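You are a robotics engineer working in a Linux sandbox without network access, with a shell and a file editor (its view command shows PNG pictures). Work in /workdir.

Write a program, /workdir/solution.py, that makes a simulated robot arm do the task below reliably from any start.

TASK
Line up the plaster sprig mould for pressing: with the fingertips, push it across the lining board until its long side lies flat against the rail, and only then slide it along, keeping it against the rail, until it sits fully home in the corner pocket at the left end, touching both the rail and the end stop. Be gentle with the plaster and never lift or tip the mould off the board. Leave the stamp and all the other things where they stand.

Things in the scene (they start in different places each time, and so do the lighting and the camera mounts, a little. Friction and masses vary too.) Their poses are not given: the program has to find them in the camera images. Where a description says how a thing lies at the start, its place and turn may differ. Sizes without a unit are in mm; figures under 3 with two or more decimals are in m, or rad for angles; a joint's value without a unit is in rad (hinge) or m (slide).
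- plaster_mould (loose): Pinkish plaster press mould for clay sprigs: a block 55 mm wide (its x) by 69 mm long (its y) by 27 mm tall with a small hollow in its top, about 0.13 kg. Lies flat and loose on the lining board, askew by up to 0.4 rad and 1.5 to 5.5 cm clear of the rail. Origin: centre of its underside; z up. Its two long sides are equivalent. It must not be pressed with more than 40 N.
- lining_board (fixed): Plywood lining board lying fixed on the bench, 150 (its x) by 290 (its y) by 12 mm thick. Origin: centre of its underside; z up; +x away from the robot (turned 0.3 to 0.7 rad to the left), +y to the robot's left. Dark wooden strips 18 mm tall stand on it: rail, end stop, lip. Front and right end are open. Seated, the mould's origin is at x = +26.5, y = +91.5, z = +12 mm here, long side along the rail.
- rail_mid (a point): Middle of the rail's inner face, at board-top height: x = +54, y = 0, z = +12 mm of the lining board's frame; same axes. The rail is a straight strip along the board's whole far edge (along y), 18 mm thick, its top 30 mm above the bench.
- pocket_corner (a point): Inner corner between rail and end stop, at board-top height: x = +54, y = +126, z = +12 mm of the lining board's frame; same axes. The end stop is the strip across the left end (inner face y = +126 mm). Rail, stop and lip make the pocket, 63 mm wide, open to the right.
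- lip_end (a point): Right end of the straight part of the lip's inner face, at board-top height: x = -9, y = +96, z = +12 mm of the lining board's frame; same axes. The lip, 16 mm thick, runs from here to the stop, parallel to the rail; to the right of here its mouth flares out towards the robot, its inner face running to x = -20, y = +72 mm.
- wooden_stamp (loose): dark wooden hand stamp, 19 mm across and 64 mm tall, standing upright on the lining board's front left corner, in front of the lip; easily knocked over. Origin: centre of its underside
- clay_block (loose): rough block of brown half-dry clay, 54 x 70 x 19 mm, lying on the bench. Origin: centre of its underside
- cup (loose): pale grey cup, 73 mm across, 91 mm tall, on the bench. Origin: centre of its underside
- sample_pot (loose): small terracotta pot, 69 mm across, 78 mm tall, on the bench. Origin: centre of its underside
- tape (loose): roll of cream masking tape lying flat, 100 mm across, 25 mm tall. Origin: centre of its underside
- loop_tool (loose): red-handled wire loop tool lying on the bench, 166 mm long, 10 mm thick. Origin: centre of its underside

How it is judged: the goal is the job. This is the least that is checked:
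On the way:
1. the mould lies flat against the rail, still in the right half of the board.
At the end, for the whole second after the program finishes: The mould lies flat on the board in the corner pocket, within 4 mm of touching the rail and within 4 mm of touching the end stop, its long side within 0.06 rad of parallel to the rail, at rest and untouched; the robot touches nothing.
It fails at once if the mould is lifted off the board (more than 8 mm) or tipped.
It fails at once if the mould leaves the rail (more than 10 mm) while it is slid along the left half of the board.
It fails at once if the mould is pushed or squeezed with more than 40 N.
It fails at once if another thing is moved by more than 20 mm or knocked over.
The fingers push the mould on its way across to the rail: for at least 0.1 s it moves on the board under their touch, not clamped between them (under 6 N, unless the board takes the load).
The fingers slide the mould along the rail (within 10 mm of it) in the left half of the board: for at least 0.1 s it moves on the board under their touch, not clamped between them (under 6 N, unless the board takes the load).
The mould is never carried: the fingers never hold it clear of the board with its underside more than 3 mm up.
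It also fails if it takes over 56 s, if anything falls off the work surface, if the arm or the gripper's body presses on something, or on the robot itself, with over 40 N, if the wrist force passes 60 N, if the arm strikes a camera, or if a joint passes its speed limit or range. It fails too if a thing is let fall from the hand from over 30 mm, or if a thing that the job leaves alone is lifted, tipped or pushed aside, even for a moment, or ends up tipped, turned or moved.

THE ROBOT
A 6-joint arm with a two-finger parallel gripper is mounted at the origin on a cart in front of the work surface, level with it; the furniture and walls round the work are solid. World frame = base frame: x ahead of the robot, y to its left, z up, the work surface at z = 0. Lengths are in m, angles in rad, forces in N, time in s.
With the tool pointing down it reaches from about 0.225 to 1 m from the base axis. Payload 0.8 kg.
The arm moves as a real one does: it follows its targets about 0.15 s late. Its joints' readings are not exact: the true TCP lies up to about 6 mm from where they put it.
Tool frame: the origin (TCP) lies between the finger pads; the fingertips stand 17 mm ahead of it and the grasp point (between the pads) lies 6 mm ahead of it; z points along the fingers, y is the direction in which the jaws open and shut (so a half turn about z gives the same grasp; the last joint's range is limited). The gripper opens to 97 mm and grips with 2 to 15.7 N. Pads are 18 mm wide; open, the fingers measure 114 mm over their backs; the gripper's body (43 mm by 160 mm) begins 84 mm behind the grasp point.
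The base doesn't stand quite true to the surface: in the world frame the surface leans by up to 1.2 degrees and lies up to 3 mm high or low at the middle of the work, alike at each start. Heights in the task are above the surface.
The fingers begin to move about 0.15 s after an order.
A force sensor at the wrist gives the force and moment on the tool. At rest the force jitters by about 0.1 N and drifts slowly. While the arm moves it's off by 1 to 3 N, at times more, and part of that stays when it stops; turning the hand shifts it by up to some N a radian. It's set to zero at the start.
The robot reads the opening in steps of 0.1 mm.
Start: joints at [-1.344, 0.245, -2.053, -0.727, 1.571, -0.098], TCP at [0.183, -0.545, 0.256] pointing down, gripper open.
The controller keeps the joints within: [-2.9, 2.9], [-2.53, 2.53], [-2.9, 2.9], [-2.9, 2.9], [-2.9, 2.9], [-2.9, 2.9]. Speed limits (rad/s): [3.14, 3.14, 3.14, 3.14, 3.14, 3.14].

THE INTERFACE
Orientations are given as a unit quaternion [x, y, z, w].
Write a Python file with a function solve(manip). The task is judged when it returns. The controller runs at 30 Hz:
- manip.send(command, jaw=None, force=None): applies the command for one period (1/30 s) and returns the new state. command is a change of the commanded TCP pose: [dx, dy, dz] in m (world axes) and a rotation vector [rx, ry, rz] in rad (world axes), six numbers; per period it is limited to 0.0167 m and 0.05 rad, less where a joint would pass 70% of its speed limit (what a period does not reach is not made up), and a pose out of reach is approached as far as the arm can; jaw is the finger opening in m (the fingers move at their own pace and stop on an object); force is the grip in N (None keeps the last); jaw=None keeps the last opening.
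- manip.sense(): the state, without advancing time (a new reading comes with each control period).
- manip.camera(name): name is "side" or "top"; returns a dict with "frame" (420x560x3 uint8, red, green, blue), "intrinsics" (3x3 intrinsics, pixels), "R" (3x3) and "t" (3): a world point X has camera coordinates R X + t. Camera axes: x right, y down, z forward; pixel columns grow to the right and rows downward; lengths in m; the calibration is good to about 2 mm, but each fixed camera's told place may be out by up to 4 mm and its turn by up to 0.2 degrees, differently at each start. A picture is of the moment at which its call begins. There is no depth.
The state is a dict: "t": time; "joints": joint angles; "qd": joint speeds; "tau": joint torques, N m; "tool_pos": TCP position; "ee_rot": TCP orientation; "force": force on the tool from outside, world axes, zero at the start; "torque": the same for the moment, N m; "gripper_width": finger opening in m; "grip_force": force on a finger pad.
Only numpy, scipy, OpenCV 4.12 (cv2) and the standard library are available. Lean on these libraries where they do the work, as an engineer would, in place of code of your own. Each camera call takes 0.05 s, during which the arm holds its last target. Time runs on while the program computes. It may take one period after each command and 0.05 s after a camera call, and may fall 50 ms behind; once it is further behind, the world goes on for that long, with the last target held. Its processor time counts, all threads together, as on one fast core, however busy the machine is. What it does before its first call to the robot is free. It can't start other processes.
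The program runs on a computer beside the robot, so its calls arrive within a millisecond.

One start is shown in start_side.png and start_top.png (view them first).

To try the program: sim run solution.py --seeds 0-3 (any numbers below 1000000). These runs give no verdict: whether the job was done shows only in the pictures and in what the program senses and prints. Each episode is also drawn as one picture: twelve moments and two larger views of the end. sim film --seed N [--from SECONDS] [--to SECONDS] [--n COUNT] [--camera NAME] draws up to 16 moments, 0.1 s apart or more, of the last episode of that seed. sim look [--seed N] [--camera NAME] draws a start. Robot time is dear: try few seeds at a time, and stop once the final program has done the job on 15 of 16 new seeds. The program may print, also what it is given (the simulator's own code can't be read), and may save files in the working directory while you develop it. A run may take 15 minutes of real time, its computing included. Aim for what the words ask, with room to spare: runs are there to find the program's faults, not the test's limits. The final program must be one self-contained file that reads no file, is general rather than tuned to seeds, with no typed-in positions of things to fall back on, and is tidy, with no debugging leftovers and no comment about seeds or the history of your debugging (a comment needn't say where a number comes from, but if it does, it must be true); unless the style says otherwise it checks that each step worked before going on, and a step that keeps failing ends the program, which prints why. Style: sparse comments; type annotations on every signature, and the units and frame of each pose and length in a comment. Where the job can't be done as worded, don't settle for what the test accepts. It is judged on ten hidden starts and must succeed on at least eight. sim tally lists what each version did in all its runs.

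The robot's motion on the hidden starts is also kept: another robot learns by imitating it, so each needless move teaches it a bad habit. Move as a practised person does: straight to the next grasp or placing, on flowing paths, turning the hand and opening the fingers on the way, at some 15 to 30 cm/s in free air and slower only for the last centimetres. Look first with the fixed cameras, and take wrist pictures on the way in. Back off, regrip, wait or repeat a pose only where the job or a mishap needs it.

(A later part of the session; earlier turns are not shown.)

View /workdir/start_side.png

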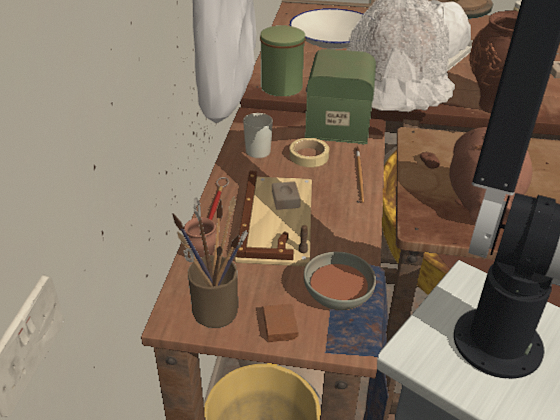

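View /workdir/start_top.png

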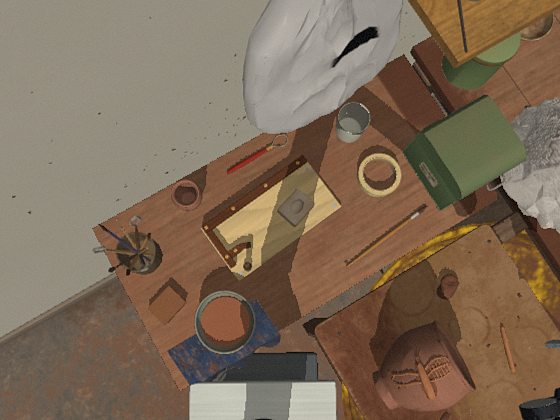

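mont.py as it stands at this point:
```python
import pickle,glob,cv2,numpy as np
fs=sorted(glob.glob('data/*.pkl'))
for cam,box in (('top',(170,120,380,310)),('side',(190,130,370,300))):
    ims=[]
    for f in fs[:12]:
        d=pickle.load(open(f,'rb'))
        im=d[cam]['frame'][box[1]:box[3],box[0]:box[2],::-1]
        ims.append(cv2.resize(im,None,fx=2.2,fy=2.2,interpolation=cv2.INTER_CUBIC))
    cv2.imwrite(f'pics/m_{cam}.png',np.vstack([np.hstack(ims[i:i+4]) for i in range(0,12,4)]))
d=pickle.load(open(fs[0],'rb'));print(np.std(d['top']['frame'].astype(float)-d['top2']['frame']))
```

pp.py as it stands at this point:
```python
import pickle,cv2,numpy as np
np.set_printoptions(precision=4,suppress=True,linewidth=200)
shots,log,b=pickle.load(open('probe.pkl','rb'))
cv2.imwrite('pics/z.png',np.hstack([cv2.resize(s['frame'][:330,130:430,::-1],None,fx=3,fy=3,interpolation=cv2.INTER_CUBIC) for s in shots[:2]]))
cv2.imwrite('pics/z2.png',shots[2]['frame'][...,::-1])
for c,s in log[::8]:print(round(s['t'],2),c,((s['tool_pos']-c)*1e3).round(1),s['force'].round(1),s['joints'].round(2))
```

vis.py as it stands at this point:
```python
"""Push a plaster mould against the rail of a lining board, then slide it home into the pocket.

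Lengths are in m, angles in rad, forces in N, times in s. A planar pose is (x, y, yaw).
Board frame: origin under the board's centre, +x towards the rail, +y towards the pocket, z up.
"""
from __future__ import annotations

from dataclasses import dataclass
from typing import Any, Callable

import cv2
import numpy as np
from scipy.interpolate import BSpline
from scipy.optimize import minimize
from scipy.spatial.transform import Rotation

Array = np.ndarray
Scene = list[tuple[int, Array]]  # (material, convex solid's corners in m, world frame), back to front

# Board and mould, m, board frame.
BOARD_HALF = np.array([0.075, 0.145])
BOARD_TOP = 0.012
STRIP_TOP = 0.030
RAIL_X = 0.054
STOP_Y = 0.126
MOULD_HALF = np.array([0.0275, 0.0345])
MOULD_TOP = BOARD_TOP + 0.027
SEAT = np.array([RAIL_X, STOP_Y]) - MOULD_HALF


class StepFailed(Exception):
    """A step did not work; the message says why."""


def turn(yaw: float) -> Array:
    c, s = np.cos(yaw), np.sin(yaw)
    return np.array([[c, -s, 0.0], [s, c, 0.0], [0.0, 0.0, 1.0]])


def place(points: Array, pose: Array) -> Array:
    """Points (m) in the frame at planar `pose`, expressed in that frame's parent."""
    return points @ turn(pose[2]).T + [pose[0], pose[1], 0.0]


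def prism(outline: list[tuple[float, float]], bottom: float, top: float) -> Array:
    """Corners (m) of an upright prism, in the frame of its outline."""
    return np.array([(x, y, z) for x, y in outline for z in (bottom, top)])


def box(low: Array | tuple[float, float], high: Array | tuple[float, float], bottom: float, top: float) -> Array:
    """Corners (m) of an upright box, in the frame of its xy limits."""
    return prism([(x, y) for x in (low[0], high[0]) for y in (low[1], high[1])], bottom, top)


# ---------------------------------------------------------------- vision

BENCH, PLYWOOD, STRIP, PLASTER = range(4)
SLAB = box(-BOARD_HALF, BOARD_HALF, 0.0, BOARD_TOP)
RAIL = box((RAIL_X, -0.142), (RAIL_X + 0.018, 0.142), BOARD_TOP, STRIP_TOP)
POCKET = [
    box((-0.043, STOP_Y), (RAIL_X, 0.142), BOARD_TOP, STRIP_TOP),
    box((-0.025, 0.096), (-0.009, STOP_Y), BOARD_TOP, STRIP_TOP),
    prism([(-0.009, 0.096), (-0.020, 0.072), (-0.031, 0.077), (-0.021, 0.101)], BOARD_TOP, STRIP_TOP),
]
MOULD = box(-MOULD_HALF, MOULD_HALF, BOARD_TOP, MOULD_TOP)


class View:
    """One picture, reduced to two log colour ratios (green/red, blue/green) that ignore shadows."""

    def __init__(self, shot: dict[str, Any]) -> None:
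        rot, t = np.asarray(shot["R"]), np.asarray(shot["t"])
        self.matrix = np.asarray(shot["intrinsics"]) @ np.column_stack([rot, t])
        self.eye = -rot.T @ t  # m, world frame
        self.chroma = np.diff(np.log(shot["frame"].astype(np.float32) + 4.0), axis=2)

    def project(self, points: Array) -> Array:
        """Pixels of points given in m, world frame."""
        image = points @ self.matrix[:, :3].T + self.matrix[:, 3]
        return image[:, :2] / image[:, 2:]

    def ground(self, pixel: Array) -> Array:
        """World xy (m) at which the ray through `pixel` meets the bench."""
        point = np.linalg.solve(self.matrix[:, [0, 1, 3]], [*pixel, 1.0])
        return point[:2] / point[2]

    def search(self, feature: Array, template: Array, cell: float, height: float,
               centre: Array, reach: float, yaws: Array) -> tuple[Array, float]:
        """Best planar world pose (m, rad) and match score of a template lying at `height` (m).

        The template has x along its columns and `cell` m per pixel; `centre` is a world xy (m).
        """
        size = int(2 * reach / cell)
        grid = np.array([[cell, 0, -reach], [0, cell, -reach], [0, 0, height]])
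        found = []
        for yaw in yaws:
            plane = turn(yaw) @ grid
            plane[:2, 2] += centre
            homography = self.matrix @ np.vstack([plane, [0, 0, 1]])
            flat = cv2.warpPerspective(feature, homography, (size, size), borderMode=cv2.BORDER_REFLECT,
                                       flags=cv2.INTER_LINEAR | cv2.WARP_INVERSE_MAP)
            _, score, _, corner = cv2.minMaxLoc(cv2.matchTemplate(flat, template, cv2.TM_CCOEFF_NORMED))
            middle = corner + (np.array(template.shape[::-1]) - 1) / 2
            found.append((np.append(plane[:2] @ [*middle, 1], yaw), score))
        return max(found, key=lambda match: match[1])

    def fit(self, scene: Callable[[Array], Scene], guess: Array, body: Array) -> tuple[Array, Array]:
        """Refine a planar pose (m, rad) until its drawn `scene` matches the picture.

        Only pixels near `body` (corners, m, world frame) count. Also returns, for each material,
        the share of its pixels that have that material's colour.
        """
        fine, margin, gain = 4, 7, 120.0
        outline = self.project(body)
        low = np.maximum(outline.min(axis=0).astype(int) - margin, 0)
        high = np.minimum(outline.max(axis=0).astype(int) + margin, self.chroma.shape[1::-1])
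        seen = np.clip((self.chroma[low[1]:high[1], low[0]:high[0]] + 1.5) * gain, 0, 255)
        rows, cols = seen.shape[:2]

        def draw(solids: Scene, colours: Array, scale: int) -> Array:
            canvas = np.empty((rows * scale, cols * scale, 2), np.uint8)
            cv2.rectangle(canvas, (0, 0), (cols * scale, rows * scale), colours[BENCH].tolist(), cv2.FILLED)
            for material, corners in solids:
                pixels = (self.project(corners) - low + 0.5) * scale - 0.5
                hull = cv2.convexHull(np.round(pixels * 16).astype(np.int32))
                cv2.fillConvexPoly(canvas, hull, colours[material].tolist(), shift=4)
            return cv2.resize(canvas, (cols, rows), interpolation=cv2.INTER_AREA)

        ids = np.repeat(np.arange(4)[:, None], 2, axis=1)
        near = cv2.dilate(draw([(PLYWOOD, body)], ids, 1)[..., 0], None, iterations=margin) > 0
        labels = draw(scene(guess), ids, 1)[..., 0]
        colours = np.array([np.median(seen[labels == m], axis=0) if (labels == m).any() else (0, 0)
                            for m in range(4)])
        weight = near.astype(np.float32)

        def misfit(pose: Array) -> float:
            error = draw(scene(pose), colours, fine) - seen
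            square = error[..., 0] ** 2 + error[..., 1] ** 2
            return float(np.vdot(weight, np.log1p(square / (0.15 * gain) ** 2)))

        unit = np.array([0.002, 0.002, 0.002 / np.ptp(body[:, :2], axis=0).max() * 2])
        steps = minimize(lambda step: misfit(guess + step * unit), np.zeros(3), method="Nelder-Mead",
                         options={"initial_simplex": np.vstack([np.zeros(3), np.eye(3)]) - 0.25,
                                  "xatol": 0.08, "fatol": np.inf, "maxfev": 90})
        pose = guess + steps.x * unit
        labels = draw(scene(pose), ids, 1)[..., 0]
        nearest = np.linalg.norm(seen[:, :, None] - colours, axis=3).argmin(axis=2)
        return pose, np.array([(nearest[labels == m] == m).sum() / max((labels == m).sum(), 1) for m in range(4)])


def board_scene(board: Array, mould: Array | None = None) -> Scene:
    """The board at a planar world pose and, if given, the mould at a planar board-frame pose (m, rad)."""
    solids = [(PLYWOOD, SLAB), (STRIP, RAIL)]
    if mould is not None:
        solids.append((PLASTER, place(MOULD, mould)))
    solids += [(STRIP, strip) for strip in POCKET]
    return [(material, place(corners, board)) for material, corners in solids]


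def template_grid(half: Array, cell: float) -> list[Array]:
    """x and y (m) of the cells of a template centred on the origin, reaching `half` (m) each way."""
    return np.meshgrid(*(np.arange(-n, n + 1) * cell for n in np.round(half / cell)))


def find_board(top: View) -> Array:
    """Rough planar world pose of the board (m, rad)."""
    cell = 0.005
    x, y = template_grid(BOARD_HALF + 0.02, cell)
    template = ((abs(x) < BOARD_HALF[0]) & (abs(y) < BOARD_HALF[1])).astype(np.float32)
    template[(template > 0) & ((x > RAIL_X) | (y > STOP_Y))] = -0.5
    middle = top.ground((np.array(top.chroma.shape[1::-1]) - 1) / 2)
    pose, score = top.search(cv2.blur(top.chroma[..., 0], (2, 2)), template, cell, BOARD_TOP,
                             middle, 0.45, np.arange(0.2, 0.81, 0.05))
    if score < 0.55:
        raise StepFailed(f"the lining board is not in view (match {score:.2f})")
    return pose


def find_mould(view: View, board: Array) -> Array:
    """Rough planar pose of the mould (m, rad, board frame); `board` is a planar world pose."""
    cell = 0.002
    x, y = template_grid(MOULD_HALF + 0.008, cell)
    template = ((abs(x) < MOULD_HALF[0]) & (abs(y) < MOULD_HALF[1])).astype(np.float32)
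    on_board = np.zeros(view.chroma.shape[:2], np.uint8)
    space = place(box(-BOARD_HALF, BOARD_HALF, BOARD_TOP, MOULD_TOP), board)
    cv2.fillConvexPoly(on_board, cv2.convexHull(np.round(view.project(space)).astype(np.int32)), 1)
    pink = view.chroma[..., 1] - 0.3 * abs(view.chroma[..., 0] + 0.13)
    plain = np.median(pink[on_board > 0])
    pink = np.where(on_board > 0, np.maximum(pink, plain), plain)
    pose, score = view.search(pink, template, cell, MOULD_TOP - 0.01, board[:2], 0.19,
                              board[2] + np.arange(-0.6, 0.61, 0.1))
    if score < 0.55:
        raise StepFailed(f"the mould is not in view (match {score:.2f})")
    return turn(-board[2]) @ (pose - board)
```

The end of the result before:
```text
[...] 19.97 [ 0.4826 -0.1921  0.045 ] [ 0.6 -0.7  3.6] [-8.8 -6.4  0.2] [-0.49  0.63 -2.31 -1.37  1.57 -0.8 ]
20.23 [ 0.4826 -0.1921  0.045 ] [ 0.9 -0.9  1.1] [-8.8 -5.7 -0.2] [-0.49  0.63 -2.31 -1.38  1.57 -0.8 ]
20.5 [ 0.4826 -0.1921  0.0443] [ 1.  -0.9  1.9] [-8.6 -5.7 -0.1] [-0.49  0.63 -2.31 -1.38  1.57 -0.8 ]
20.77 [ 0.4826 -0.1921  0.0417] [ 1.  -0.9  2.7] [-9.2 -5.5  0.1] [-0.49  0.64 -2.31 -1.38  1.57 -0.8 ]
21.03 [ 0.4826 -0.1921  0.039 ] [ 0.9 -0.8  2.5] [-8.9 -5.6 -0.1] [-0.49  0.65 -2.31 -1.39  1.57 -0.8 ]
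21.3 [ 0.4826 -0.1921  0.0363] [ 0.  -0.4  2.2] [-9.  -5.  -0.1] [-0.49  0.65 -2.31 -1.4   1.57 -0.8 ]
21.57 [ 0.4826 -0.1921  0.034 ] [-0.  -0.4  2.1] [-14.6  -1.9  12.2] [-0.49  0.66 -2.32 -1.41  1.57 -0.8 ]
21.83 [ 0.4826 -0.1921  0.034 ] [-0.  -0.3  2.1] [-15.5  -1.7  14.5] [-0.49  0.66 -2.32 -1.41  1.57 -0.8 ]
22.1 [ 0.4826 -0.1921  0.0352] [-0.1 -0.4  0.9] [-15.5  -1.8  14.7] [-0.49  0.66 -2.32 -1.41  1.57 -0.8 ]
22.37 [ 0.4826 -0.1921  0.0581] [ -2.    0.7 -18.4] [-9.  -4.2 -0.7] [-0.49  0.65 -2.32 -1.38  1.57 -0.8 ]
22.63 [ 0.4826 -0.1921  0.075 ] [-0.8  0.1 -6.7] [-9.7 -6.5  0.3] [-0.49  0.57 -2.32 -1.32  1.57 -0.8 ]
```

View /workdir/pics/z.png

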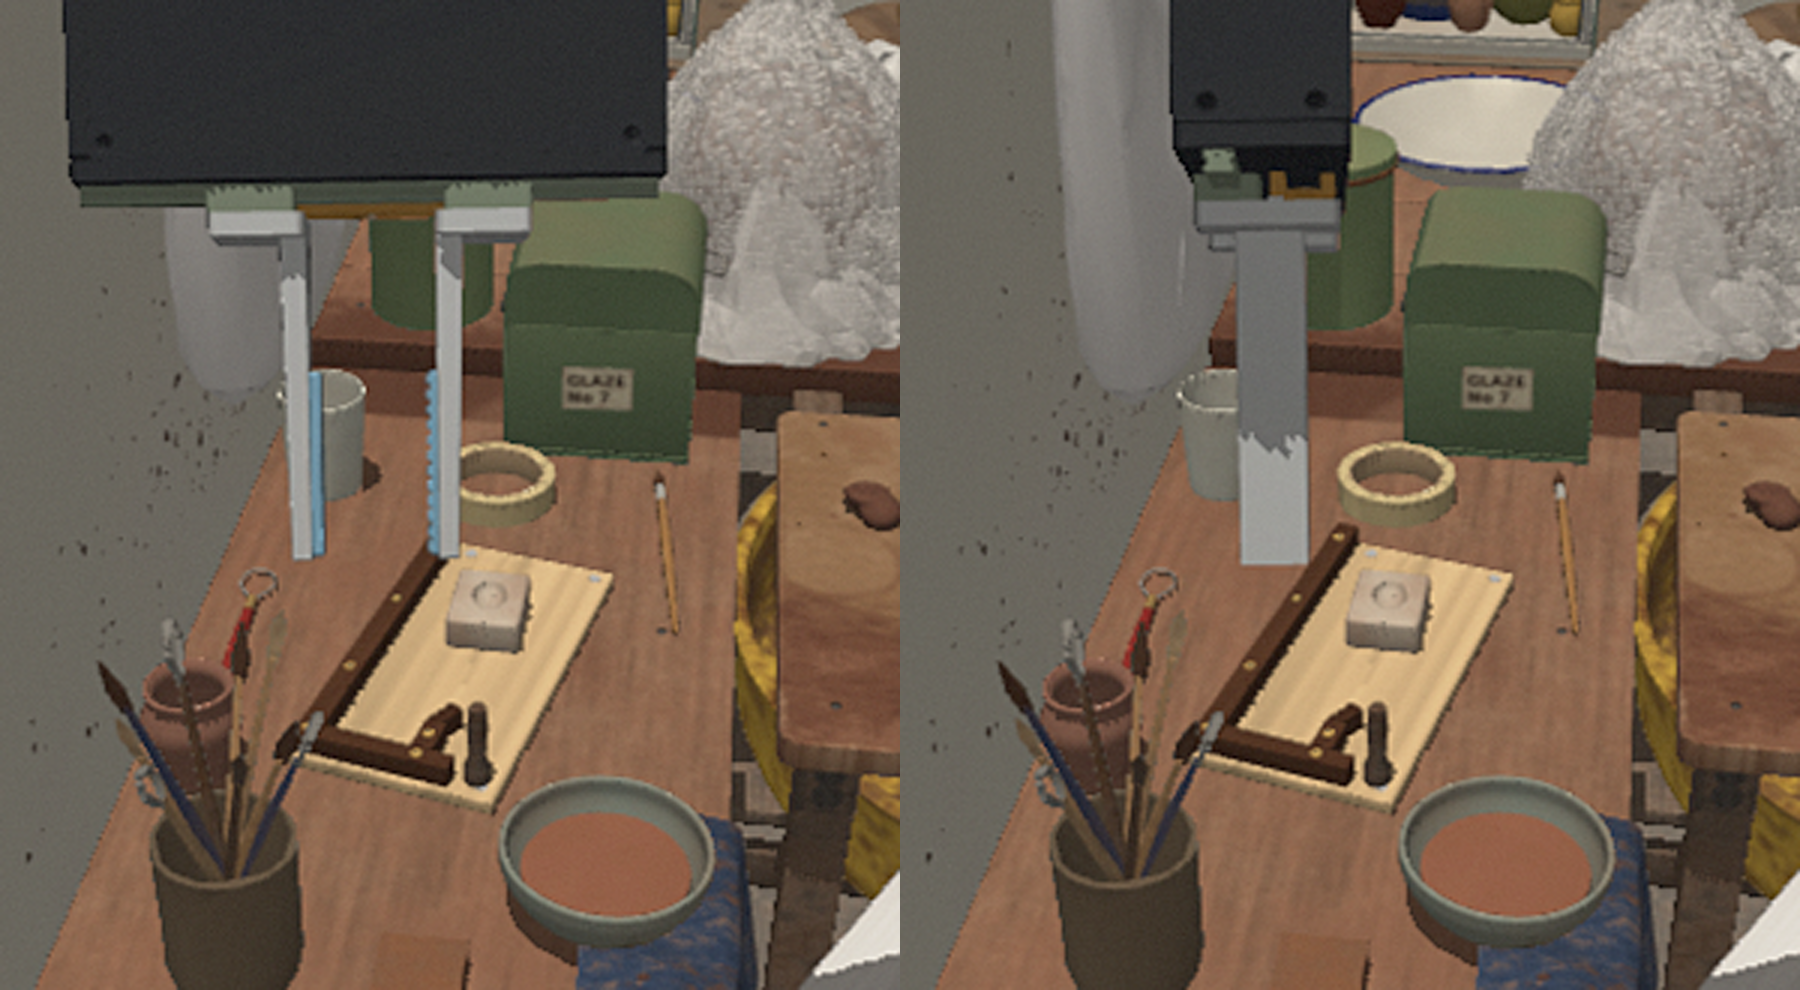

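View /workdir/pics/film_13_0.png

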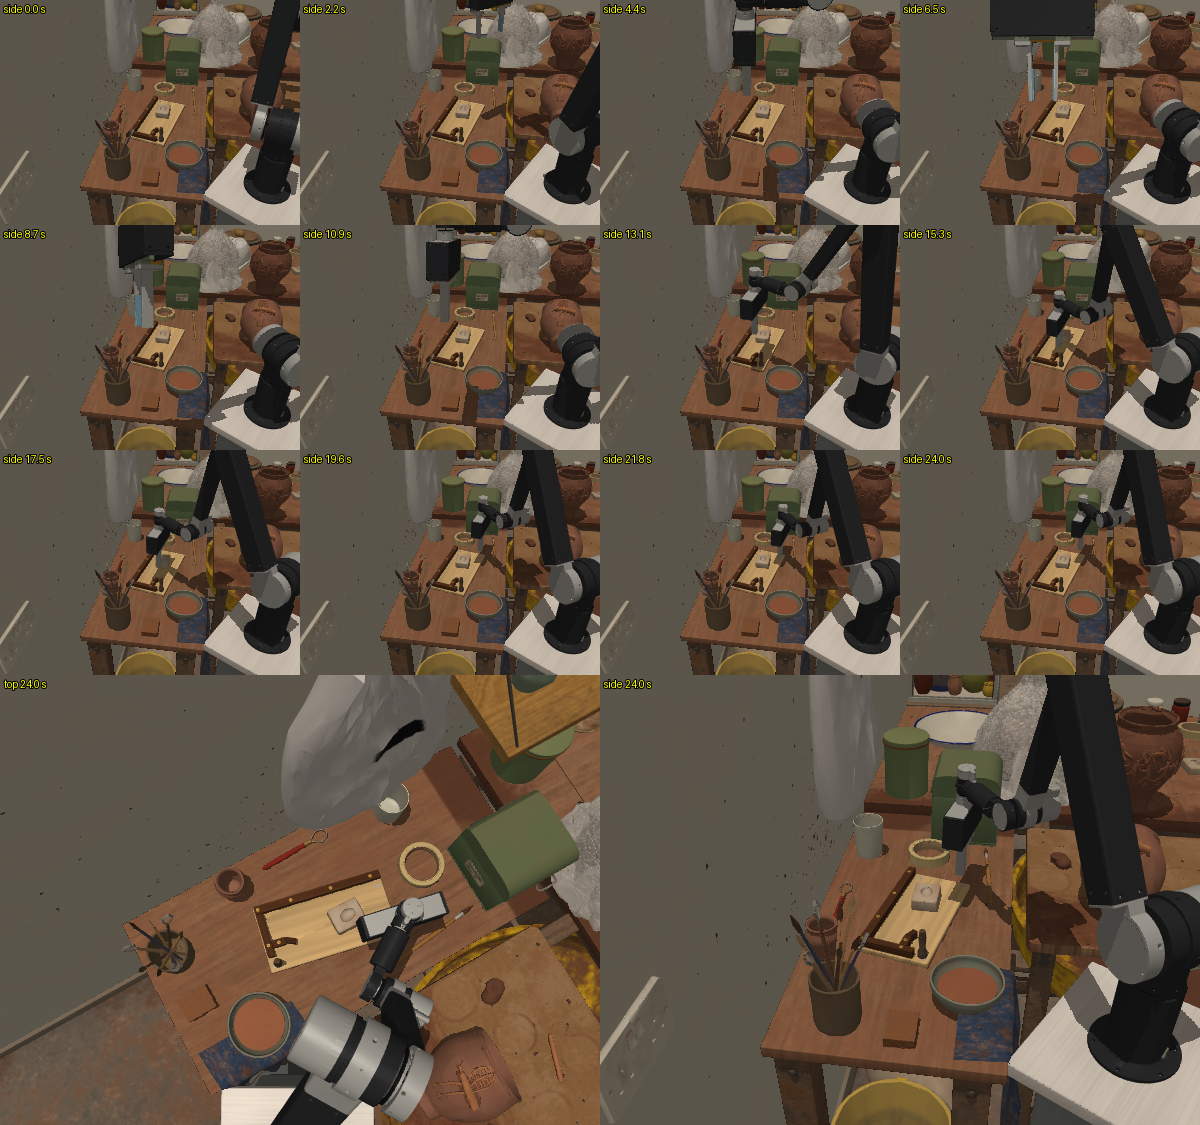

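```bash
cd /workdir; cat > ob.py <<'E'
import pickle,glob,cv2,numpy as np
d=pickle.load(open(sorted(glob.glob('data/*.pkl'))[0],'rb'))
ims=[]
for n in('top','side'):
    im=cv2.resize(d[n]['frame'][...,::-1],None,fx=1.75,fy=1.75,interpolation=cv2.INTER_CUBIC)
    for x in range(0,560,50):
        im[::6,int(x*1.75)]=255;cv2.putText(im,str(x),(int(x*1.75),12),0,.4,(0,255,255))
    for y in range(0,420,50):
        im[int(y*1.75),::6]=255;cv2.putText(im,str(y),(0,int(y*1.75)),0,.4,(0,255,255))
    ims.append(im)
cv2.imwrite('pics/z.png',np.hstack(ims))
E
python3 ob.py
```

View /workdir/pics/z.png

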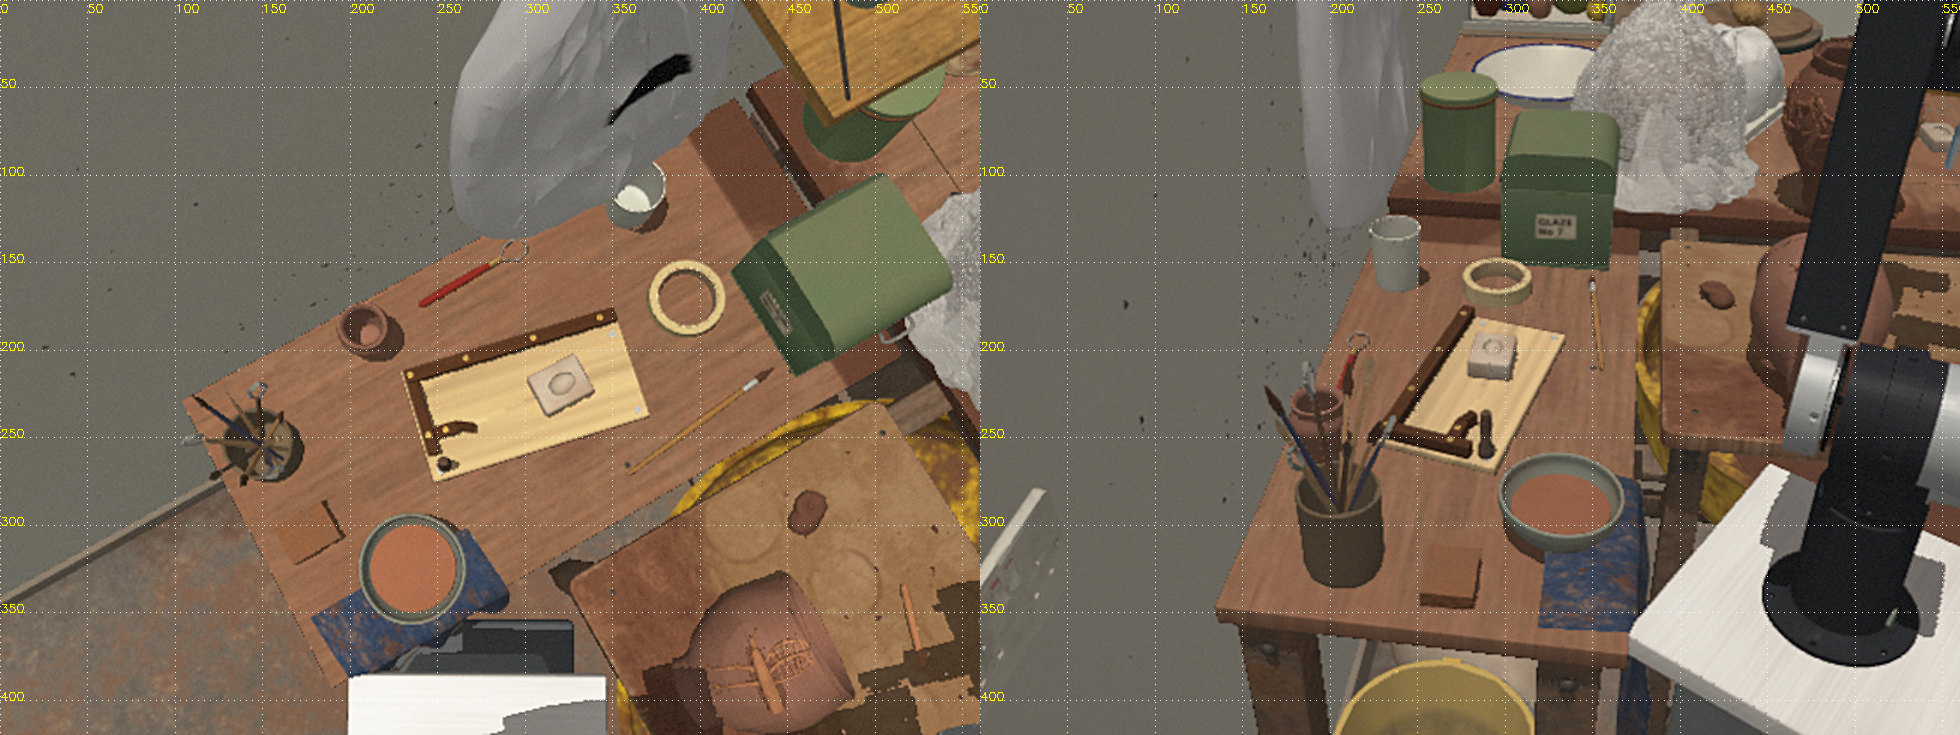

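```bash
cd /workdir; cat > tri.py <<'E'
import pickle,glob,cv2,numpy as np
from vis import *
d=pickle.load(open(sorted(glob.glob('data/*.pkl'))[0],'rb'));T,S=View(d['top']),View(d['side'])
for n,a,b in (('box low far',(418,156),(298,151)),('box low near',(454,214),(359,154)),('box shoulder',(435,137),(298,104)),('box shoulder near',(476,203),(364,106)),('box top',(465,150),(325,75)),('head centre',(438,372),(481,175)),('apron bottom',(285,125),(203,128)),('brush tip',(150,222),(186,208))):
    X=cv2.triangulatePoints(T.matrix,S.matrix,np.array(a,float),np.array(b,float));X=(X[:3]/X[3]).T
    print(n,X.round(3),(T.project(X)-a).round(),(S.project(X)-b).round())
E
python3 tri.py
```

```text
box low far [[ 0.67  -0.339 -0.012]] [[0. 0.]] [[-0. -0.]]
box low near [[ 0.53  -0.416 -0.005]] [[1. 1.]] [[-1. -0.]]
box shoulder [[ 0.677 -0.342  0.123]] [[0. 0.]] [[-0. -0.]]
box shoulder near [[ 0.531 -0.419  0.132]] [[1. 1.]] [[-1. -0.]]
box top [[ 0.625 -0.377  0.204]] [[1. 1.]] [[-1. -0.]]
head centre [[ 0.187 -0.333  0.108]] [[1. 3.]] [[-3.  0.]]
apron bottom [[ 0.686 -0.017  0.186]] [[-1. -2.]] [[2. 0.]]
brush tip [[0.48 0.24 0.21]] [[-1. -1.]] [[1. 0.]]
```

```bash
cd /workdir; cat > cal.py <<'E'
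import pickle,glob,cv2,numpy as np,time
import vis
from vis import *
np.set_printoptions(precision=1,suppress=True,linewidth=200)
D=[]
for f in sorted(glob.glob('data/*.pkl')):
    d=pickle.load(open(f,'rb'));V=[View(d['top']),View(d['side'])]
    b=find_board(V[0]);m=find_mould(V[0],b);B=[]
    for v in V:
        bb,q=v.fit(lambda p:board_scene(p,m),B[0] if B else b,place(SLAB,b));B.append(bb)
    D.append((V,B,m))
for s,c in((0,0),(.5,0),(1,0),(1.5,0),(0,2),(0,3),(.5,2),(.5,3),(0,4),(1,2)):
    h=MOULD_HALF-s/1e3;c/=1e3;t=MOULD_TOP-s/1e3
    vis.MOULD=np.vstack([box(-h+[c,0],h-[c,0],.012,t-c),box(-h+[0,c],h-[0,c],.012,t-c),box(-h+c,h-c,.012,t)])
    E=[];Q=[]
    for V,B,m in D:
        M=[]
        for v,bb in zip(V,B):
            mm,q=v.fit(lambda p:board_scene(bb,p),M[0] if M else m,place(place(vis.MOULD,m),bb));M.append(mm);Q.append(q[3])
        E.append((M[1]-M[0])*1e3)
    print(s,c,np.mean(E,0),np.std(E,0),np.mean(Q).round(2))
E
python3 cal.py
```

```text
0 0.0 [ 0.  -0.8 25.9] [ 0.7  1.5 41.5] 0.87
0.5 0.0 [-0.1 -0.9 18.3] [ 0.6  1.3 27.7] 0.89
1 0.0 [-0.2 -1.2  6.1] [ 0.4  1.3 15.8] 0.92
1.5 0.0 [-0.2 -1.6 -3.8] [0.3 1.2 8.7] 0.95
0 0.002 [ 0.2 -1.5 11.3] [ 0.6  1.2 33.2] 0.89
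0 0.003 [ 0.1 -2.1  6.2] [ 0.5  1.2 27.8] 0.9
0.5 0.002 [-0.  -1.9  4.3] [ 0.4  1.2 16.9] 0.91
0.5 0.003 [ 0.1 -2.4 -0.1] [ 0.5  1.2 15.2] 0.92
0 0.004 [ 0.1 -2.6  7.8] [ 0.5  1.1 22.4] 0.91
1 0.002 [-0.1 -2.2 -0.7] [ 0.4  1.2 10.1] 0.94
```

```bash
cd /workdir; cat > solution.py <<'E'
"""Push a plaster mould against the rail of a lining board, then slide it home into the pocket.

Lengths are in m, angles in rad, forces in N, times in s. A planar pose is (x, y, yaw).
Board frame: origin under the board's centre, +x towards the rail, +y towards the pocket, z up.
"""
from collections import deque
from typing import Any, Callable, NamedTuple

import cv2
import numpy as np
from scipy.optimize import minimize
from scipy.spatial.transform import Rotation

Array = np.ndarray
Scene = list[tuple[int, Array]]  # (material, corners of a convex solid in m, world frame), back to front

# Board and mould: m, board frame.
BOARD_HALF = np.array([0.075, 0.145])
BOARD_TOP = 0.012
STRIP_TOP = 0.030
RAIL_X = 0.054
STOP_Y = 0.126
MOULD_HALF = np.array([0.0275, 0.0345])
MOULD_TOP = BOARD_TOP + 0.027
SEAT = np.array([RAIL_X, STOP_Y]) - MOULD_HALF

# Hand, pointing down with its jaws along the rail: m, board frame.
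FINGERS_HALF = np.array([0.009, 0.0085])  # both fingers, shut
PUSH_Z = BOARD_TOP + 0.014 + 0.017  # TCP height with the fingertips halfway up the mould
SPREAD = 0.038  # opening for the two-finger push
CLEARANCE = 0.015  # covers the disagreement between cameras and arm
OFF_CENTRE = (0.016, 0.010)  # fingers' offset from the mould's middle, at the start and end of the slide

PERIOD = 1 / 30
AIR_SPEED, NEAR_SPEED, MEET_SPEED, CREEP_SPEED = 0.28, 0.10, 0.045, 0.005  # m/s
ACCELERATION = 0.6  # m/s^2
TOUCH_FORCE = 3.0
BLOCKED_FORCE = 9.0
TRIES = 3


class StepFailed(Exception):
    """A step did not work; the message says why."""


def turn(yaw: float) -> Array:
    return Rotation.from_rotvec([0.0, 0.0, yaw]).as_matrix()


def place(points: Array, pose: Array) -> Array:
    """Points (m) of the frame at planar `pose`, expressed in that frame's parent."""
    return points @ turn(pose[2]).T + [pose[0], pose[1], 0.0]


def prism(outline: list[tuple[float, float]], bottom: float, top: float) -> Array:
    """Corners (m) of an upright prism, in the frame of its outline."""
    return np.array([(x, y, z) for x, y in outline for z in (bottom, top)])


def box(low: Array | tuple[float, float], high: Array | tuple[float, float], bottom: float, top: float) -> Array:
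    """Corners (m) of an upright box, in the frame of its xy limits."""
    return prism([(x, y) for x in (low[0], high[0]) for y in (low[1], high[1])], bottom, top)


# ---------------------------------------------------------------- vision

BENCH, PLYWOOD, STRIP, PLASTER = range(4)
# Solids as drawn: m, board frame. The mould's rounded edges make it look a little smaller.
SLAB = box(-BOARD_HALF, BOARD_HALF, 0.0, BOARD_TOP)
RAIL = box((RAIL_X, -0.142), (RAIL_X + 0.018, 0.142), BOARD_TOP, STRIP_TOP)
POCKET = [
    box((-0.043, STOP_Y), (RAIL_X, 0.142), BOARD_TOP, STRIP_TOP),
    box((-0.025, 0.096), (-0.009, STOP_Y), BOARD_TOP, STRIP_TOP),
    prism([(-0.009, 0.096), (-0.020, 0.072), (-0.031, 0.077), (-0.021, 0.101)], BOARD_TOP, STRIP_TOP),
]
MOULD = box(0.0015 - MOULD_HALF, MOULD_HALF - 0.0015, BOARD_TOP, MOULD_TOP)


class View:
    """One picture, reduced to two log colour ratios (green/red, blue/green) that shadows hardly change."""

    def __init__(self, shot: dict[str, Any]) -> None:
        self.matrix = np.asarray(shot["intrinsics"]) @ np.column_stack([shot["R"], shot["t"]])
        levels = cv2.LUT(np.asarray(shot["frame"]), np.log(np.arange(256, dtype=np.float32) + 4))
        self.chroma = cv2.transform(levels, np.array([[-1.0, 1.0, 0.0], [0.0, -1.0, 1.0]]))
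        self.size = np.array(self.chroma.shape[1::-1])

    def project(self, points: Array) -> Array:
        """Pixels of points given in m, world frame."""
        image = points @ self.matrix[:, :3].T + self.matrix[:, 3]
        return image[:, :2] / image[:, 2:]

    def middle(self) -> Array:
        """World xy (m) of the spot at bench height in the middle of the picture."""
        point = np.linalg.solve(self.matrix[:, [0, 1, 3]], [*self.size / 2, 1.0])
        return point[:2] / point[2]

    def search(self, feature: Array, template: Array, cell: float, centre: Array, reach: float,
               yaws: Array) -> tuple[Array, float]:
        """Best planar world pose (m, rad) of a level template within `reach` (m) of `centre` (m, world).

        The template has x along its columns and `cell` m per pixel. Also returns the match score.
        """
        size = int(2 * reach / cell)
        found = []
        for yaw in yaws:
            plane = turn(yaw) @ [[cell, 0, -reach], [0, cell, -reach], [0, 0, 0]]
            plane[:, 2] += centre
            flat = cv2.warpPerspective(feature, self.matrix @ np.vstack([plane, [0, 0, 1]]), (size, size),
                                       flags=cv2.INTER_LINEAR | cv2.WARP_INVERSE_MAP,
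                                       borderMode=cv2.BORDER_REPLICATE)
            scores = cv2.matchTemplate(flat, template, cv2.TM_CCOEFF_NORMED)
            _, score, _, corner = cv2.minMaxLoc(scores)
            origin = corner + (np.array(template.shape[::-1]) - 1) / 2
            found.append((np.append(plane[:2] @ [*origin, 1], yaw), score))
        return max(found, key=lambda match: match[1])

    def fit(self, scene: Callable[[Array], Scene], guess: Array, body: Array, material: int) -> tuple[Array, float]:
        """Refine a planar pose (m, rad) until its drawn `scene` matches the picture round `body` (m, world).

        Also returns the share of the pixels drawn as `material` that have that material's colour.
        """
        margin, gain = 7, 120.0
        outline = self.project(body)
        low = np.maximum(outline.min(axis=0).astype(int) - margin, 0)
        high = np.minimum(outline.max(axis=0).astype(int) + margin, self.size)
        chroma = self.chroma[low[1]:high[1], low[0]:high[0]]
        seen = np.clip((chroma + 1.5) * gain, 0, 255)
        rows, cols = seen.shape[:2]

        def draw(solids: Scene, colours: Array, scale: int) -> Array:
            canvas = np.empty((rows * scale, cols * scale, 2), np.uint8)
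            cv2.rectangle(canvas, (0, 0), (cols * scale, rows * scale), colours[BENCH].tolist(), cv2.FILLED)
            for kind, corners in solids:
                pixels = (self.project(corners) - low + 0.5) * scale - 0.5
                hull = cv2.convexHull(np.round(pixels * 16).astype(np.int32))
                cv2.fillConvexPoly(canvas, hull, colours[kind].tolist(), shift=4)
            return cv2.resize(canvas, (cols, rows), interpolation=cv2.INTER_AREA)

        def label(solids: Scene) -> Array:
            return draw(solids, np.repeat(np.arange(4)[:, None], 2, axis=1), 1)[..., 0]

        def misfit(step: Array) -> float:
            error = (draw(scene(guess + step * unit), colours, 4) - seen) / (0.15 * gain)
            return float(np.vdot(weight, np.log1p(error[..., 0] ** 2 + error[..., 1] ** 2)))

        warm = chroma.sum(axis=2) < -0.1  # leaves out the robot, which is grey
        weight = (warm & (cv2.dilate(label([(material, body)]), None, iterations=margin) > 0)).astype(np.float32)
        labels = label(scene(guess))
        samples = [seen[warm & (labels == kind)] for kind in range(4)]
        colours = np.array([np.median(sample, axis=0) if len(sample) else (0, 0) for sample in samples])
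        unit = 0.002 * np.array([1, 1, 2 / np.ptp(body, axis=0).max()])
        best = minimize(misfit, np.zeros(3), method="Nelder-Mead", options={
            "initial_simplex": np.vstack([np.zeros(3), np.eye(3)]) - 0.25,
            "xatol": 0.08, "fatol": np.inf, "maxfev": 100})
        pose = guess + best.x * unit
        nearest = np.linalg.norm(seen[:, :, None] - colours, axis=3).argmin(axis=2)
        return pose, float(np.mean((warm & (nearest == material))[label(scene(pose)) == material]))

    def fit_board(self, guess: Array, mould: Array) -> Array:
        """Planar world pose of the board (m, rad); `mould` is a planar pose in the board frame."""
        pose, share = self.fit(lambda board: board_scene(board, mould), guess, place(SLAB, guess), PLYWOOD)
        if share < 0.6:
            raise StepFailed(f"only {share:.0%} of the lining board can be seen")
        return pose

    def fit_mould(self, board: Array, guess: Array) -> tuple[Array, float]:
        """Planar pose of the mould (m, rad, board frame) and the share of it seen; `board` is a world pose."""
        return self.fit(lambda mould: board_scene(board, mould), guess, place(place(MOULD, guess), board), PLASTER)


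def board_scene(board: Array, mould: Array) -> Scene:
    """The board at a planar world pose with the mould at a planar board-frame pose (m, rad)."""
    solids = [(PLYWOOD, SLAB), (STRIP, RAIL), (PLASTER, place(MOULD, mould))] + [(STRIP, s) for s in POCKET]
    rotation, shift = turn(board[2]).T, [board[0], board[1], 0.0]
    return [(material, corners @ rotation + shift) for material, corners in solids]


def template_grid(half: Array, cell: float) -> tuple[Array, ...]:
    """x and y (m, object frame) of the cells of a template that reaches `half` (m) each way."""
    return np.meshgrid(*(np.arange(-n, n + 1) * cell for n in np.round(half / cell)))


def find_board(view: View) -> Array:
    """Rough planar world pose of the board (m, rad)."""
    cell = 0.005
    x, y = template_grid(BOARD_HALF + 0.02, cell)
    template = ((abs(x) < BOARD_HALF[0]) & (abs(y) < BOARD_HALF[1])).astype(np.float32)
    template[(template > 0) & ((x > RAIL_X) | (y > STOP_Y))] = -0.5
    pose, score = view.search(cv2.blur(view.chroma[..., 0], (3, 3)), template, cell,
                              np.append(view.middle(), BOARD_TOP), 0.45, np.arange(0.2, 0.81, 0.05))
    if score < 0.6:
        raise StepFailed(f"the lining board was not found (match {score:.2f})")
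    return pose


def find_mould(view: View, board: Array) -> Array:
    """Rough planar pose of the mould (m, rad, board frame); `board` is a planar world pose."""
    cell = 0.002
    x, y = template_grid(MOULD_HALF + 0.008, cell)
    template = ((abs(x) < MOULD_HALF[0]) & (abs(y) < MOULD_HALF[1])).astype(np.float32)
    over_board = np.zeros(view.size[::-1], np.uint8)
    space = place(box(-BOARD_HALF, BOARD_HALF, BOARD_TOP, MOULD_TOP), board)
    cv2.fillConvexPoly(over_board, cv2.convexHull(np.round(view.project(space)).astype(np.int32)), 1)
    pink = view.chroma[..., 1] - 0.5 * abs(view.chroma[..., 0] + 0.13)
    plain = np.median(pink[over_board > 0])
    pink = np.where(over_board > 0, np.maximum(pink, plain), plain + 0.01 * view.chroma[..., 0])
    pose, score = view.search(pink, template, cell, np.append(board[:2], MOULD_TOP - 0.01), 0.19,
                              board[2] + np.arange(-0.6, 0.61, 0.1))
    if score < 0.6:
        raise StepFailed(f"the mould was not found on the board (match {score:.2f})")
    return turn(-board[2]) @ (pose - board)


class Eyes:
    """Finds board and mould with both cameras, then follows the mould with the side camera.

    `board` is a planar world pose and `mould` the planar start pose in the board frame (m, rad).
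    """

    def __init__(self, manip: Any) -> None:
        self.manip = manip
        top, side = View(manip.camera("top")), View(manip.camera("side"))
        rough = find_board(top)
        mould = find_mould(top, rough)
        top_board = top.fit_board(rough, mould)
        self.mould, _ = top.fit_mould(top_board, mould)
        # Each camera keeps its own board pose, so that its calibration error drops out of the mould's.
        self.side_board = side.fit_board(top_board, self.mould)
        self.board = np.append((top_board[:2] + self.side_board[:2]) / 2, top_board[2])
        if np.linalg.norm(top_board[:2] - self.side_board[:2]) > 0.03:
            raise StepFailed("the two cameras disagree about the board's place")

    def look(self, expected: Array) -> Array:
        """Planar pose of the mould, given where it should be (both m, rad, board frame)."""
        view = View(self.manip.camera("side"))
        pose, share = view.fit_mould(self.side_board, expected)
        if np.linalg.norm((pose - expected)[:2]) > 0.008:
            pose, share = view.fit_mould(self.side_board, pose)
        self.share = share
        if share < 0.3:
            raise StepFailed(f"only {share:.0%} of the mould can be seen where it should be")
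        return pose


# ---------------------------------------------------------------- motion

class Via(NamedTuple):
    point: Array | tuple[float, float, float]  # TCP, m, board frame
    speed: float  # m/s, limit on the way to the point
    blend: float = 0.0  # m, the corner is rounded from this far before it to this far after


def plan(start: Array, vias: list[Via]) -> Array:
    """TCP positions (m, board frame), one per period, along a rounded path from rest to rest."""
    corners = np.array([start] + [via.point for via in vias])
    knots, limits = [start], [vias[0].speed]
    for i, via in enumerate(vias[:-1], 1):
        ends = []
        for leg in (corners[i - 1] - corners[i], corners[i + 1] - corners[i]):
            ends.append(corners[i] + leg * min(via.blend / max(np.linalg.norm(leg), 1e-6), 0.5))
        for u in np.linspace(0, 1, 16):
            knots.append((1 - u) ** 2 * ends[0] + 2 * u * (1 - u) * corners[i] + u ** 2 * ends[1])
            limits.append(via.speed if u == 0 else (1 - u) * via.speed + u * vias[i + 1].speed)
    knots, limits = np.array(knots + [corners[-1]]), np.array(limits + [vias[-1].speed])
    along = np.append(0, np.cumsum(np.linalg.norm(np.diff(knots, axis=0), axis=1)))

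    s = np.linspace(0, max(along[-1], 1e-5), 400)
    limit = limits[np.searchsorted(along, s).clip(0, len(along) - 1)] ** 2
    limit[[0, -1]] = 0
    ramp = 2 * ACCELERATION * s
    speed = np.sqrt(np.minimum(np.minimum.accumulate(limit - ramp) + ramp,
                               np.minimum.accumulate((limit + ramp)[::-1])[::-1] - ramp).clip(0))
    times = np.append(0, np.cumsum(2 * np.diff(s) / (speed[:-1] + speed[1:])))
    ticks = np.interp(np.linspace(0, times[-1], int(times[-1] / PERIOD) + 2)[1:], times, s)
    return np.column_stack([np.interp(ticks, along, axis) for axis in knots.T])


class Hand:
    """The downward-pointing hand. `target` is the commanded TCP position (m, board frame)."""

    def __init__(self, manip: Any, board: Array) -> None:
        self.manip = manip
        self.axes = turn(board[2])
        self.origin = np.array([board[0], board[1], 0.0])  # m, world frame
        self.state = manip.sense()
        self.target = self.position()
        self.forces: deque[Array] = deque([self.force()], maxlen=12)
        now = Rotation.from_quat(self.state["ee_rot"])
        choices = [Rotation.from_euler("xz", [np.pi, board[2] + flip]) * now.inv() for flip in (0, np.pi)]
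        # The base swings anticlockwise on the way in, so that turn leaves the last joint nearly still.
        self.twist = max((choice.as_rotvec() for choice in choices), key=lambda vector: vector[2])

    def position(self) -> Array:
        """Measured TCP position (m, board frame)."""
        return (self.state["tool_pos"] - self.origin) @ self.axes

    def force(self) -> Array:
        """Wrist force (N, board axes), its wandering offset included."""
        return self.state["force"] @ self.axes

    def step(self, point: Array, twist: Array = np.zeros(3), jaw: float | None = None) -> None:
        """One period towards `point` (m, board frame), turning by `twist` (rad, world axes)."""
        self.state = self.manip.send(np.append(self.axes @ (point - self.target), twist), jaw=jaw)
        self.target = point
        self.forces.append(self.force())

    def move(self, vias: list[Via], jaw: float | None = None) -> bool:
        """Follow a path, finishing any turn still owed on the way. False if something blocked it."""
        path = plan(self.target, vias)
        turned = np.clip(np.linspace(0, 1.45, len(path) + 1), 0, 1)
        twist, self.twist = self.twist, np.zeros(3)
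        for point, share in zip(path, np.diff(turned ** 2 * (3 - 2 * turned))):
            self.step(point, share * twist, jaw)
            if np.linalg.norm(self.force() - np.median(self.forces, axis=0)) > BLOCKED_FORCE:
                self.step(self.position())
                return False
        return True

    def creep(self, axis: int, reach: float) -> bool:
        """Edge along a board axis, at most `reach` (m), until the mould meets something; then ease off."""
        ahead = np.eye(3)[axis]
        free = np.median(self.forces, axis=0)[axis]
        for _ in range(int(reach / (CREEP_SPEED * PERIOD))):
            self.step(self.target + ahead * CREEP_SPEED * PERIOD)
            if free - self.force()[axis] > TOUCH_FORCE:
                self.step(self.target + ahead * (self.position() - self.target - 0.001))
                return True
        return False
E
python3 - <<'E'
import pickle,numpy as np
shots,log,b=pickle.load(open('/workdir/probe.pkl','rb'))
# lag model: fit delay + first order
C=np.array([c for c,s in log])[:130];P=np.array([s['tool_pos'] for c,s in log])[:130]
best=[]
for d in np.arange(0,5.1,.25):
  for a in np.arange(.1,1.01,.02):
    Cd=np.column_stack([np.interp(np.arange(130)-d,np.arange(130),C[:,k]) for k in range(3)])
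    x=C[0].copy();X=[]
    for c in Cd:x=x+a*(c-x);X.append(x)
    best.append((np.std(np.array(X)-P),d,a))
print(sorted(best)[:3])
for c,s in log[-22:-8]:print(c[2].round(4),s['tool_pos'][2].round(4),s['force'].round(1))
print([round(s['gripper_width'],4) for c,s in log[64:100]])
E
```

```text
[(np.float64(0.0017144372122921926), np.float64(2.5), np.float64(0.3400000000000001)), (np.float64(0.0017159161977159413), np.float64(2.75), np.float64(0.3600000000000001)), (np.float64(0.0017179887472904476), np.float64(3.0), np.float64(0.4))]
0.034 0.0361 [-15.4  -1.9  14.6]
0.034 0.0361 [-15.3  -1.9  14.6]
0.034 0.0361 [-15.6  -1.8  14.7]
0.034 0.0361 [-15.3  -1.8  14.6]
0.0343 0.0361 [-15.1  -1.9  14.7]
0.0352 0.0361 [-15.5  -1.8  14.7]
0.0367 0.0361 [-15.4  -1.9  14.5]
0.0388 0.0361 [-15.4  -2.   14.5]
0.0413 0.0361 [-15.1  -2.   14.4]
0.0442 0.0361 [-13.2  -3.2  14.2]
0.0475 0.0362 [-6.  -6.7  2.4]
0.0509 0.0364 [-8.2 -5.  -0.6]
0.0545 0.0374 [-8.  -5.  -0.5]
0.0581 0.0396 [-9.  -4.2 -0.7]
[0.0966, 0.0966, 0.0966, 0.0966, 0.0966, 0.0966, 0.096, 0.0933, 0.0895, 0.0851, 0.0806, 0.0757, 0.0709, 0.066, 0.061, 0.0562, 0.0512, 0.0463, 0.0413, 0.0365, 0.0332, 0.0316, 0.0307, 0.0304, 0.0301, 0.0301, 0.03, 0.03, 0.03, 0.03, 0.03, 0.03, 0.03, 0.03, 0.03, 0.03]
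```

```bash
cd /workdir; python3 - <<'E'
s=open('solution.py').read()
s=s.replace('''def plan(start: Array, vias: list[Via]) -> Array:
    """TCP positions (m, board frame), one per period, along a rounded path from rest to rest."""''','''def plan(start: Array, vias: list[Via], end_speeds: tuple[float, float]) -> Array:
    """TCP positions (m, board frame), one per period, along a rounded path; `end_speeds` in m/s."""''')
s=s.replace("limit[[0, -1]] = 0\n","limit[[0, -1]] = np.square(end_speeds)\n")
s=s.replace('''jaw: float | None = None) -> bool:
        """Follow a path, finishing any turn still owed on the way. False if something blocked it."""
        path = plan(self.target, vias)
''','''jaw: float | None = None, end_speed: float = 0.0) -> bool:
        """Follow a path, finishing any turn still owed on the way. False if something blocked it."""
        path = plan(self.target, vias, (self.speed, end_speed))
        self.speed = end_speed
''')
s=s.replace('''        self.target = self.position()
        self.forces''','''        self.target = self.position()
        self.speed = 0.0  # m/s, at which the last move ended
        self.forces''')
s+='''

# ---------------------------------------------------------------- task

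def approach(hand: Hand, mould: Array) -> list[Via]:
    face_y = mould[1] - MOULD_HALF[0] * np.sin(mould[2])
    front = place(MOULD, mould)[:, 0].min() - FINGERS_HALF[0]
    ready = np.array([front - CLEARANCE - 0.004, face_y, PUSH_Z])
    over = hand.target + 0.8 * (ready - hand.target)
    over[2] = hand.target[2]
    return [Via(over, AIR_SPEED, 0.2), Via(ready + [-0.004, 0, 0.05], AIR_SPEED, 0.04), Via(ready, 0.12, 0.012),
            Via((front - 0.002, face_y, PUSH_Z), MEET_SPEED, 0.005)]


def solve(manip: Any) -> None:
    cv2.setNumThreads(1)
    np.set_printoptions(precision=1, suppress=True)
    eyes = Eyes(manip)
    hand = Hand(manip, eyes.board)
    mould = eyes.mould
    print("board", eyes.board * 1e3, "side", (eyes.side_board - eyes.board) * 1e3, "mould", mould * 1e3)
    reach = MOULD_HALF + FINGERS_HALF
    flush = SEAT[0] - reach[0]
    vias = approach(hand, mould)
    x = max(flush - 0.012, vias[-1].point[0] + 0.001)
    print(hand.move(vias + [Via((x, mould[1], PUSH_Z), MEET_SPEED)], jaw=SPREAD, end_speed=0.02))
    for _ in range(3):
        pos = hand.position()
        mould = eyes.look(np.array([max(pos[0] + reach[0], mould[0]), mould[1], mould[2] / 2]))
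        contact = pos[0] + SEAT[0] - mould[0]
        print("look", mould * 1e3, eyes.share, "contact err", (contact - flush) * 1e3, "ahead", (contact - hand.target[0]) * 1e3)
        if contact - hand.target[0] < 0.003:
            break
        hand.move([Via((contact - 0.002, *hand.target[1:]), 0.025)], end_speed=CREEP_SPEED)
    ok = hand.creep(0, 0.012)
    pos = hand.position()
    mould = eyes.look(np.array([SEAT[0], mould[1], 0]))
    print("rail", ok, "err", (pos[0] - flush) * 1e3, "vs pred", (pos[0] - contact) * 1e3, mould * 1e3, eyes.share, hand.state["t"])
    mid = pos[0] + reach[0]
    rear = mould[1] - reach[1]
    x0, x1 = mid - OFF_CENTRE[0], mid - OFF_CENTRE[1]
    hand.speed = 0
    print(hand.move([Via((pos[0] - 0.007, pos[1] - 0.004, PUSH_Z), NEAR_SPEED, 0.004),
               Via((pos[0] - 0.007, rear - CLEARANCE, PUSH_Z), NEAR_SPEED, 0.012),
               Via((x0, rear - CLEARANCE, PUSH_Z), NEAR_SPEED, 0.010),
               Via((x0, rear + 0.008, PUSH_Z), MEET_SPEED, 0.005),
               Via((x0 + 0.7 * (x1 - x0), 0.025 - reach[1], PUSH_Z), NEAR_SPEED)], jaw=0.0, end_speed=0.05))
    home = SEAT[1] - reach[1]
    pos = hand.position()
    mould = eyes.look(np.array([SEAT[0], pos[1] + reach[1], 0]))
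    contact = pos[1] + SEAT[1] - mould[1]
    print("mid", mould * 1e3, eyes.share, "contact err", (contact - home) * 1e3)
    hand.move([Via((x1, contact - 0.006, PUSH_Z), 0.06)], end_speed=0.01)
    pos = hand.position()
    mould = eyes.look(np.array([SEAT[0], SEAT[1] + pos[1] - contact, 0]))
    print("late", mould * 1e3, eyes.share, "contact err", (pos[1] + SEAT[1] - mould[1] - home) * 1e3)
    ok = hand.creep(1, 0.015)
    pos = hand.position()
    mould = eyes.look(np.array([*SEAT, 0]))
    print("stop", ok, "err", (pos[1] - home) * 1e3, mould * 1e3, eyes.share, hand.state["t"])
    hand.speed = 0
    hand.move([Via(hand.target + [0, -0.012, 0.002], NEAR_SPEED, 0.008), Via(hand.target + [0, -0.02, 0.06], 0.2)])
'''
open('solution.py','w').write(s)
E
cat > wrap.py <<'E'

import pickle,os,time
class Rec:
    def __init__(s,m): s.m=m;s.log=[];s.shots=[]
    def sense(s): return s.m.sense()
    def send(s,c,jaw=None,force=None):
        r=s.m.send(c,jaw=jaw,force=force);s.log.append((np.array(c),r));return r
    def camera(s,n):
        st=s.m.sense();r=s.m.camera(n);s.shots.append((n,r,st));return r
_solve=solve;_Hand=Hand;H=[]
class Hand(_Hand):
    def __init__(s,*a): super().__init__(*a);H.append(s)
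def solve(manip):
    r=Rec(manip)
    try: _solve(r)
    finally:
        os.makedirs('logs',exist_ok=True);name=f'logs/{time.time_ns()}.pkl';print(name)
        n=len(r.log)
        r.camera('top');r.camera('side')
        pickle.dump((r.log,r.shots,H[0].axes if H else None,H[0].origin if H else None),open(name,'wb'))
    if TOUCH:
        h=H[0]
        for xy in ((0,0.03),(0,-.1)):
            h.move([Via((*xy,.05),.1),]);h.move([Via((*xy,.041),.05)])
            for _ in range(8):h.step(h.target)
            f=h.force()[2]
            for _ in range(100):
                h.step(h.target-[0,0,.0002])
                if h.force()[2]-f>3:break
            print('z err',round(h.position()[2]*1e3-29,1));h.move([Via((*xy,.05),.1)])
E
(cat solution.py; echo "TOUCH=True"; cat wrap.py) > dev.py; sim run dev.py --seeds 0-2
```

```text
seed 0: stopped at 0.20 s: the program stopped with an error, or used up its computing time (0.2 s)
  peaks (forces smoothed over 0.04 s; joint_speed as a share of its limit): {'wrist_N': 0.01, 'joint_speed': 0.0}
  printed:
    Traceback (most recent call last):
      File "/workdir/dev.py", line 409, in solve
        try: _solve(r)
             ~~~~~~^^^
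      File "/workdir/dev.py", line 357, in solve
        print(hand.move(vias + [Via((x, mould[1], PUSH_Z), MEET_SPEED)], jaw=SPREAD, end_speed=0.02))
              ~~~~~~~~~^^^^^^^^^^^^^^^^^^^^^^^^^^^^^^^^^^^^^^^^^^^^^^^^^^^^^^^^^^^^^^^^^^^^^^^^^^^^^
      File "/workdir/dev.py", line 311, in move
        path = plan(self.target, vias, (self.speed, end_speed))
      File "/workdir/dev.py", line 264, in plan
        limits.append(via.speed if u == 0 else (1 - u) * via.speed + u * vias[i + 1].speed)
                                                                         ~~~~^^^^^^^
    IndexError: list index out of range
    board [501.3 -54.9 307.2] side [-3.8  3.4  4.9] mould [ -5.9 -44.6 177.3]
    logs/1799214145434746893.pkl
seed 1: stopped at 0.20 s: the program stopped with an error, or used up its computing time (0.2 s)
  peaks (forces smoothed over 0.04 s; joint_speed as a share of its limit): {'wrist_N': 0.01, 'joint_speed': 0.0}
  printed:
    Traceback (most recent call last):
      File "/workdir/dev.py", line 409, in solve
        try: _solve(r)
             ~~~~~~^^^
      File "/workdir/dev.py", line 357, in solve
        print(hand.move(vias + [Via((x, mould[1], PUSH_Z), MEET_SPEED)], jaw=SPREAD, end_speed=0.02))
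              ~~~~~~~~~^^^^^^^^^^^^^^^^^^^^^^^^^^^^^^^^^^^^^^^^^^^^^^^^^^^^^^^^^^^^^^^^^^^^^^^^^^^^^
      File "/workdir/dev.py", line 311, in move
        path = plan(self.target, vias, (self.speed, end_speed))
      File "/workdir/dev.py", line 264, in plan
        limits.append(via.speed if u == 0 else (1 - u) * via.speed + u * vias[i + 1].speed)
                                                                         ~~~~^^^^^^^
    IndexError: list index out of range
    board [505.3 -10.2 682.8] side [ 1.4 -4.5 -2.6] mould [-20.3 -71.7 -76.3]
    logs/1799214145439167506.pkl
seed 2: stopped at 0.20 s: the program stopped with an error, or used up its computing time (0.2 s)
  peaks (forces smoothed over 0.04 s; joint_speed as a share of its limit): {'wrist_N': 0.01, 'joint_speed': 0.0}
  printed:
    Traceback (most recent call last):
      File "/workdir/dev.py", line 409, in solve
        try: _solve(r)
             ~~~~~~^^^
      File "/workdir/dev.py", line 357, in solve
        print(hand.move(vias + [Via((x, mould[1], PUSH_Z), MEET_SPEED)], jaw=SPREAD, end_speed=0.02))
              ~~~~~~~~~^^^^^^^^^^^^^^^^^^^^^^^^^^^^^^^^^^^^^^^^^^^^^^^^^^^^^^^^^^^^^^^^^^^^^^^^^^^^^
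      File "/workdir/dev.py", line 311, in move
        path = plan(self.target, vias, (self.speed, end_speed))
      File "/workdir/dev.py", line 264, in plan
        limits.append(via.speed if u == 0 else (1 - u) * via.speed + u * vias[i + 1].speed)
                                                                         ~~~~^^^^^^^
    IndexError: list index out of range
    board [544.3 -42.2 339.8] side [0.1 3.2 3.8] mould [ -12.6  -54.8 -354.1]
    logs/1799214145438730656.pkl
3 run
```

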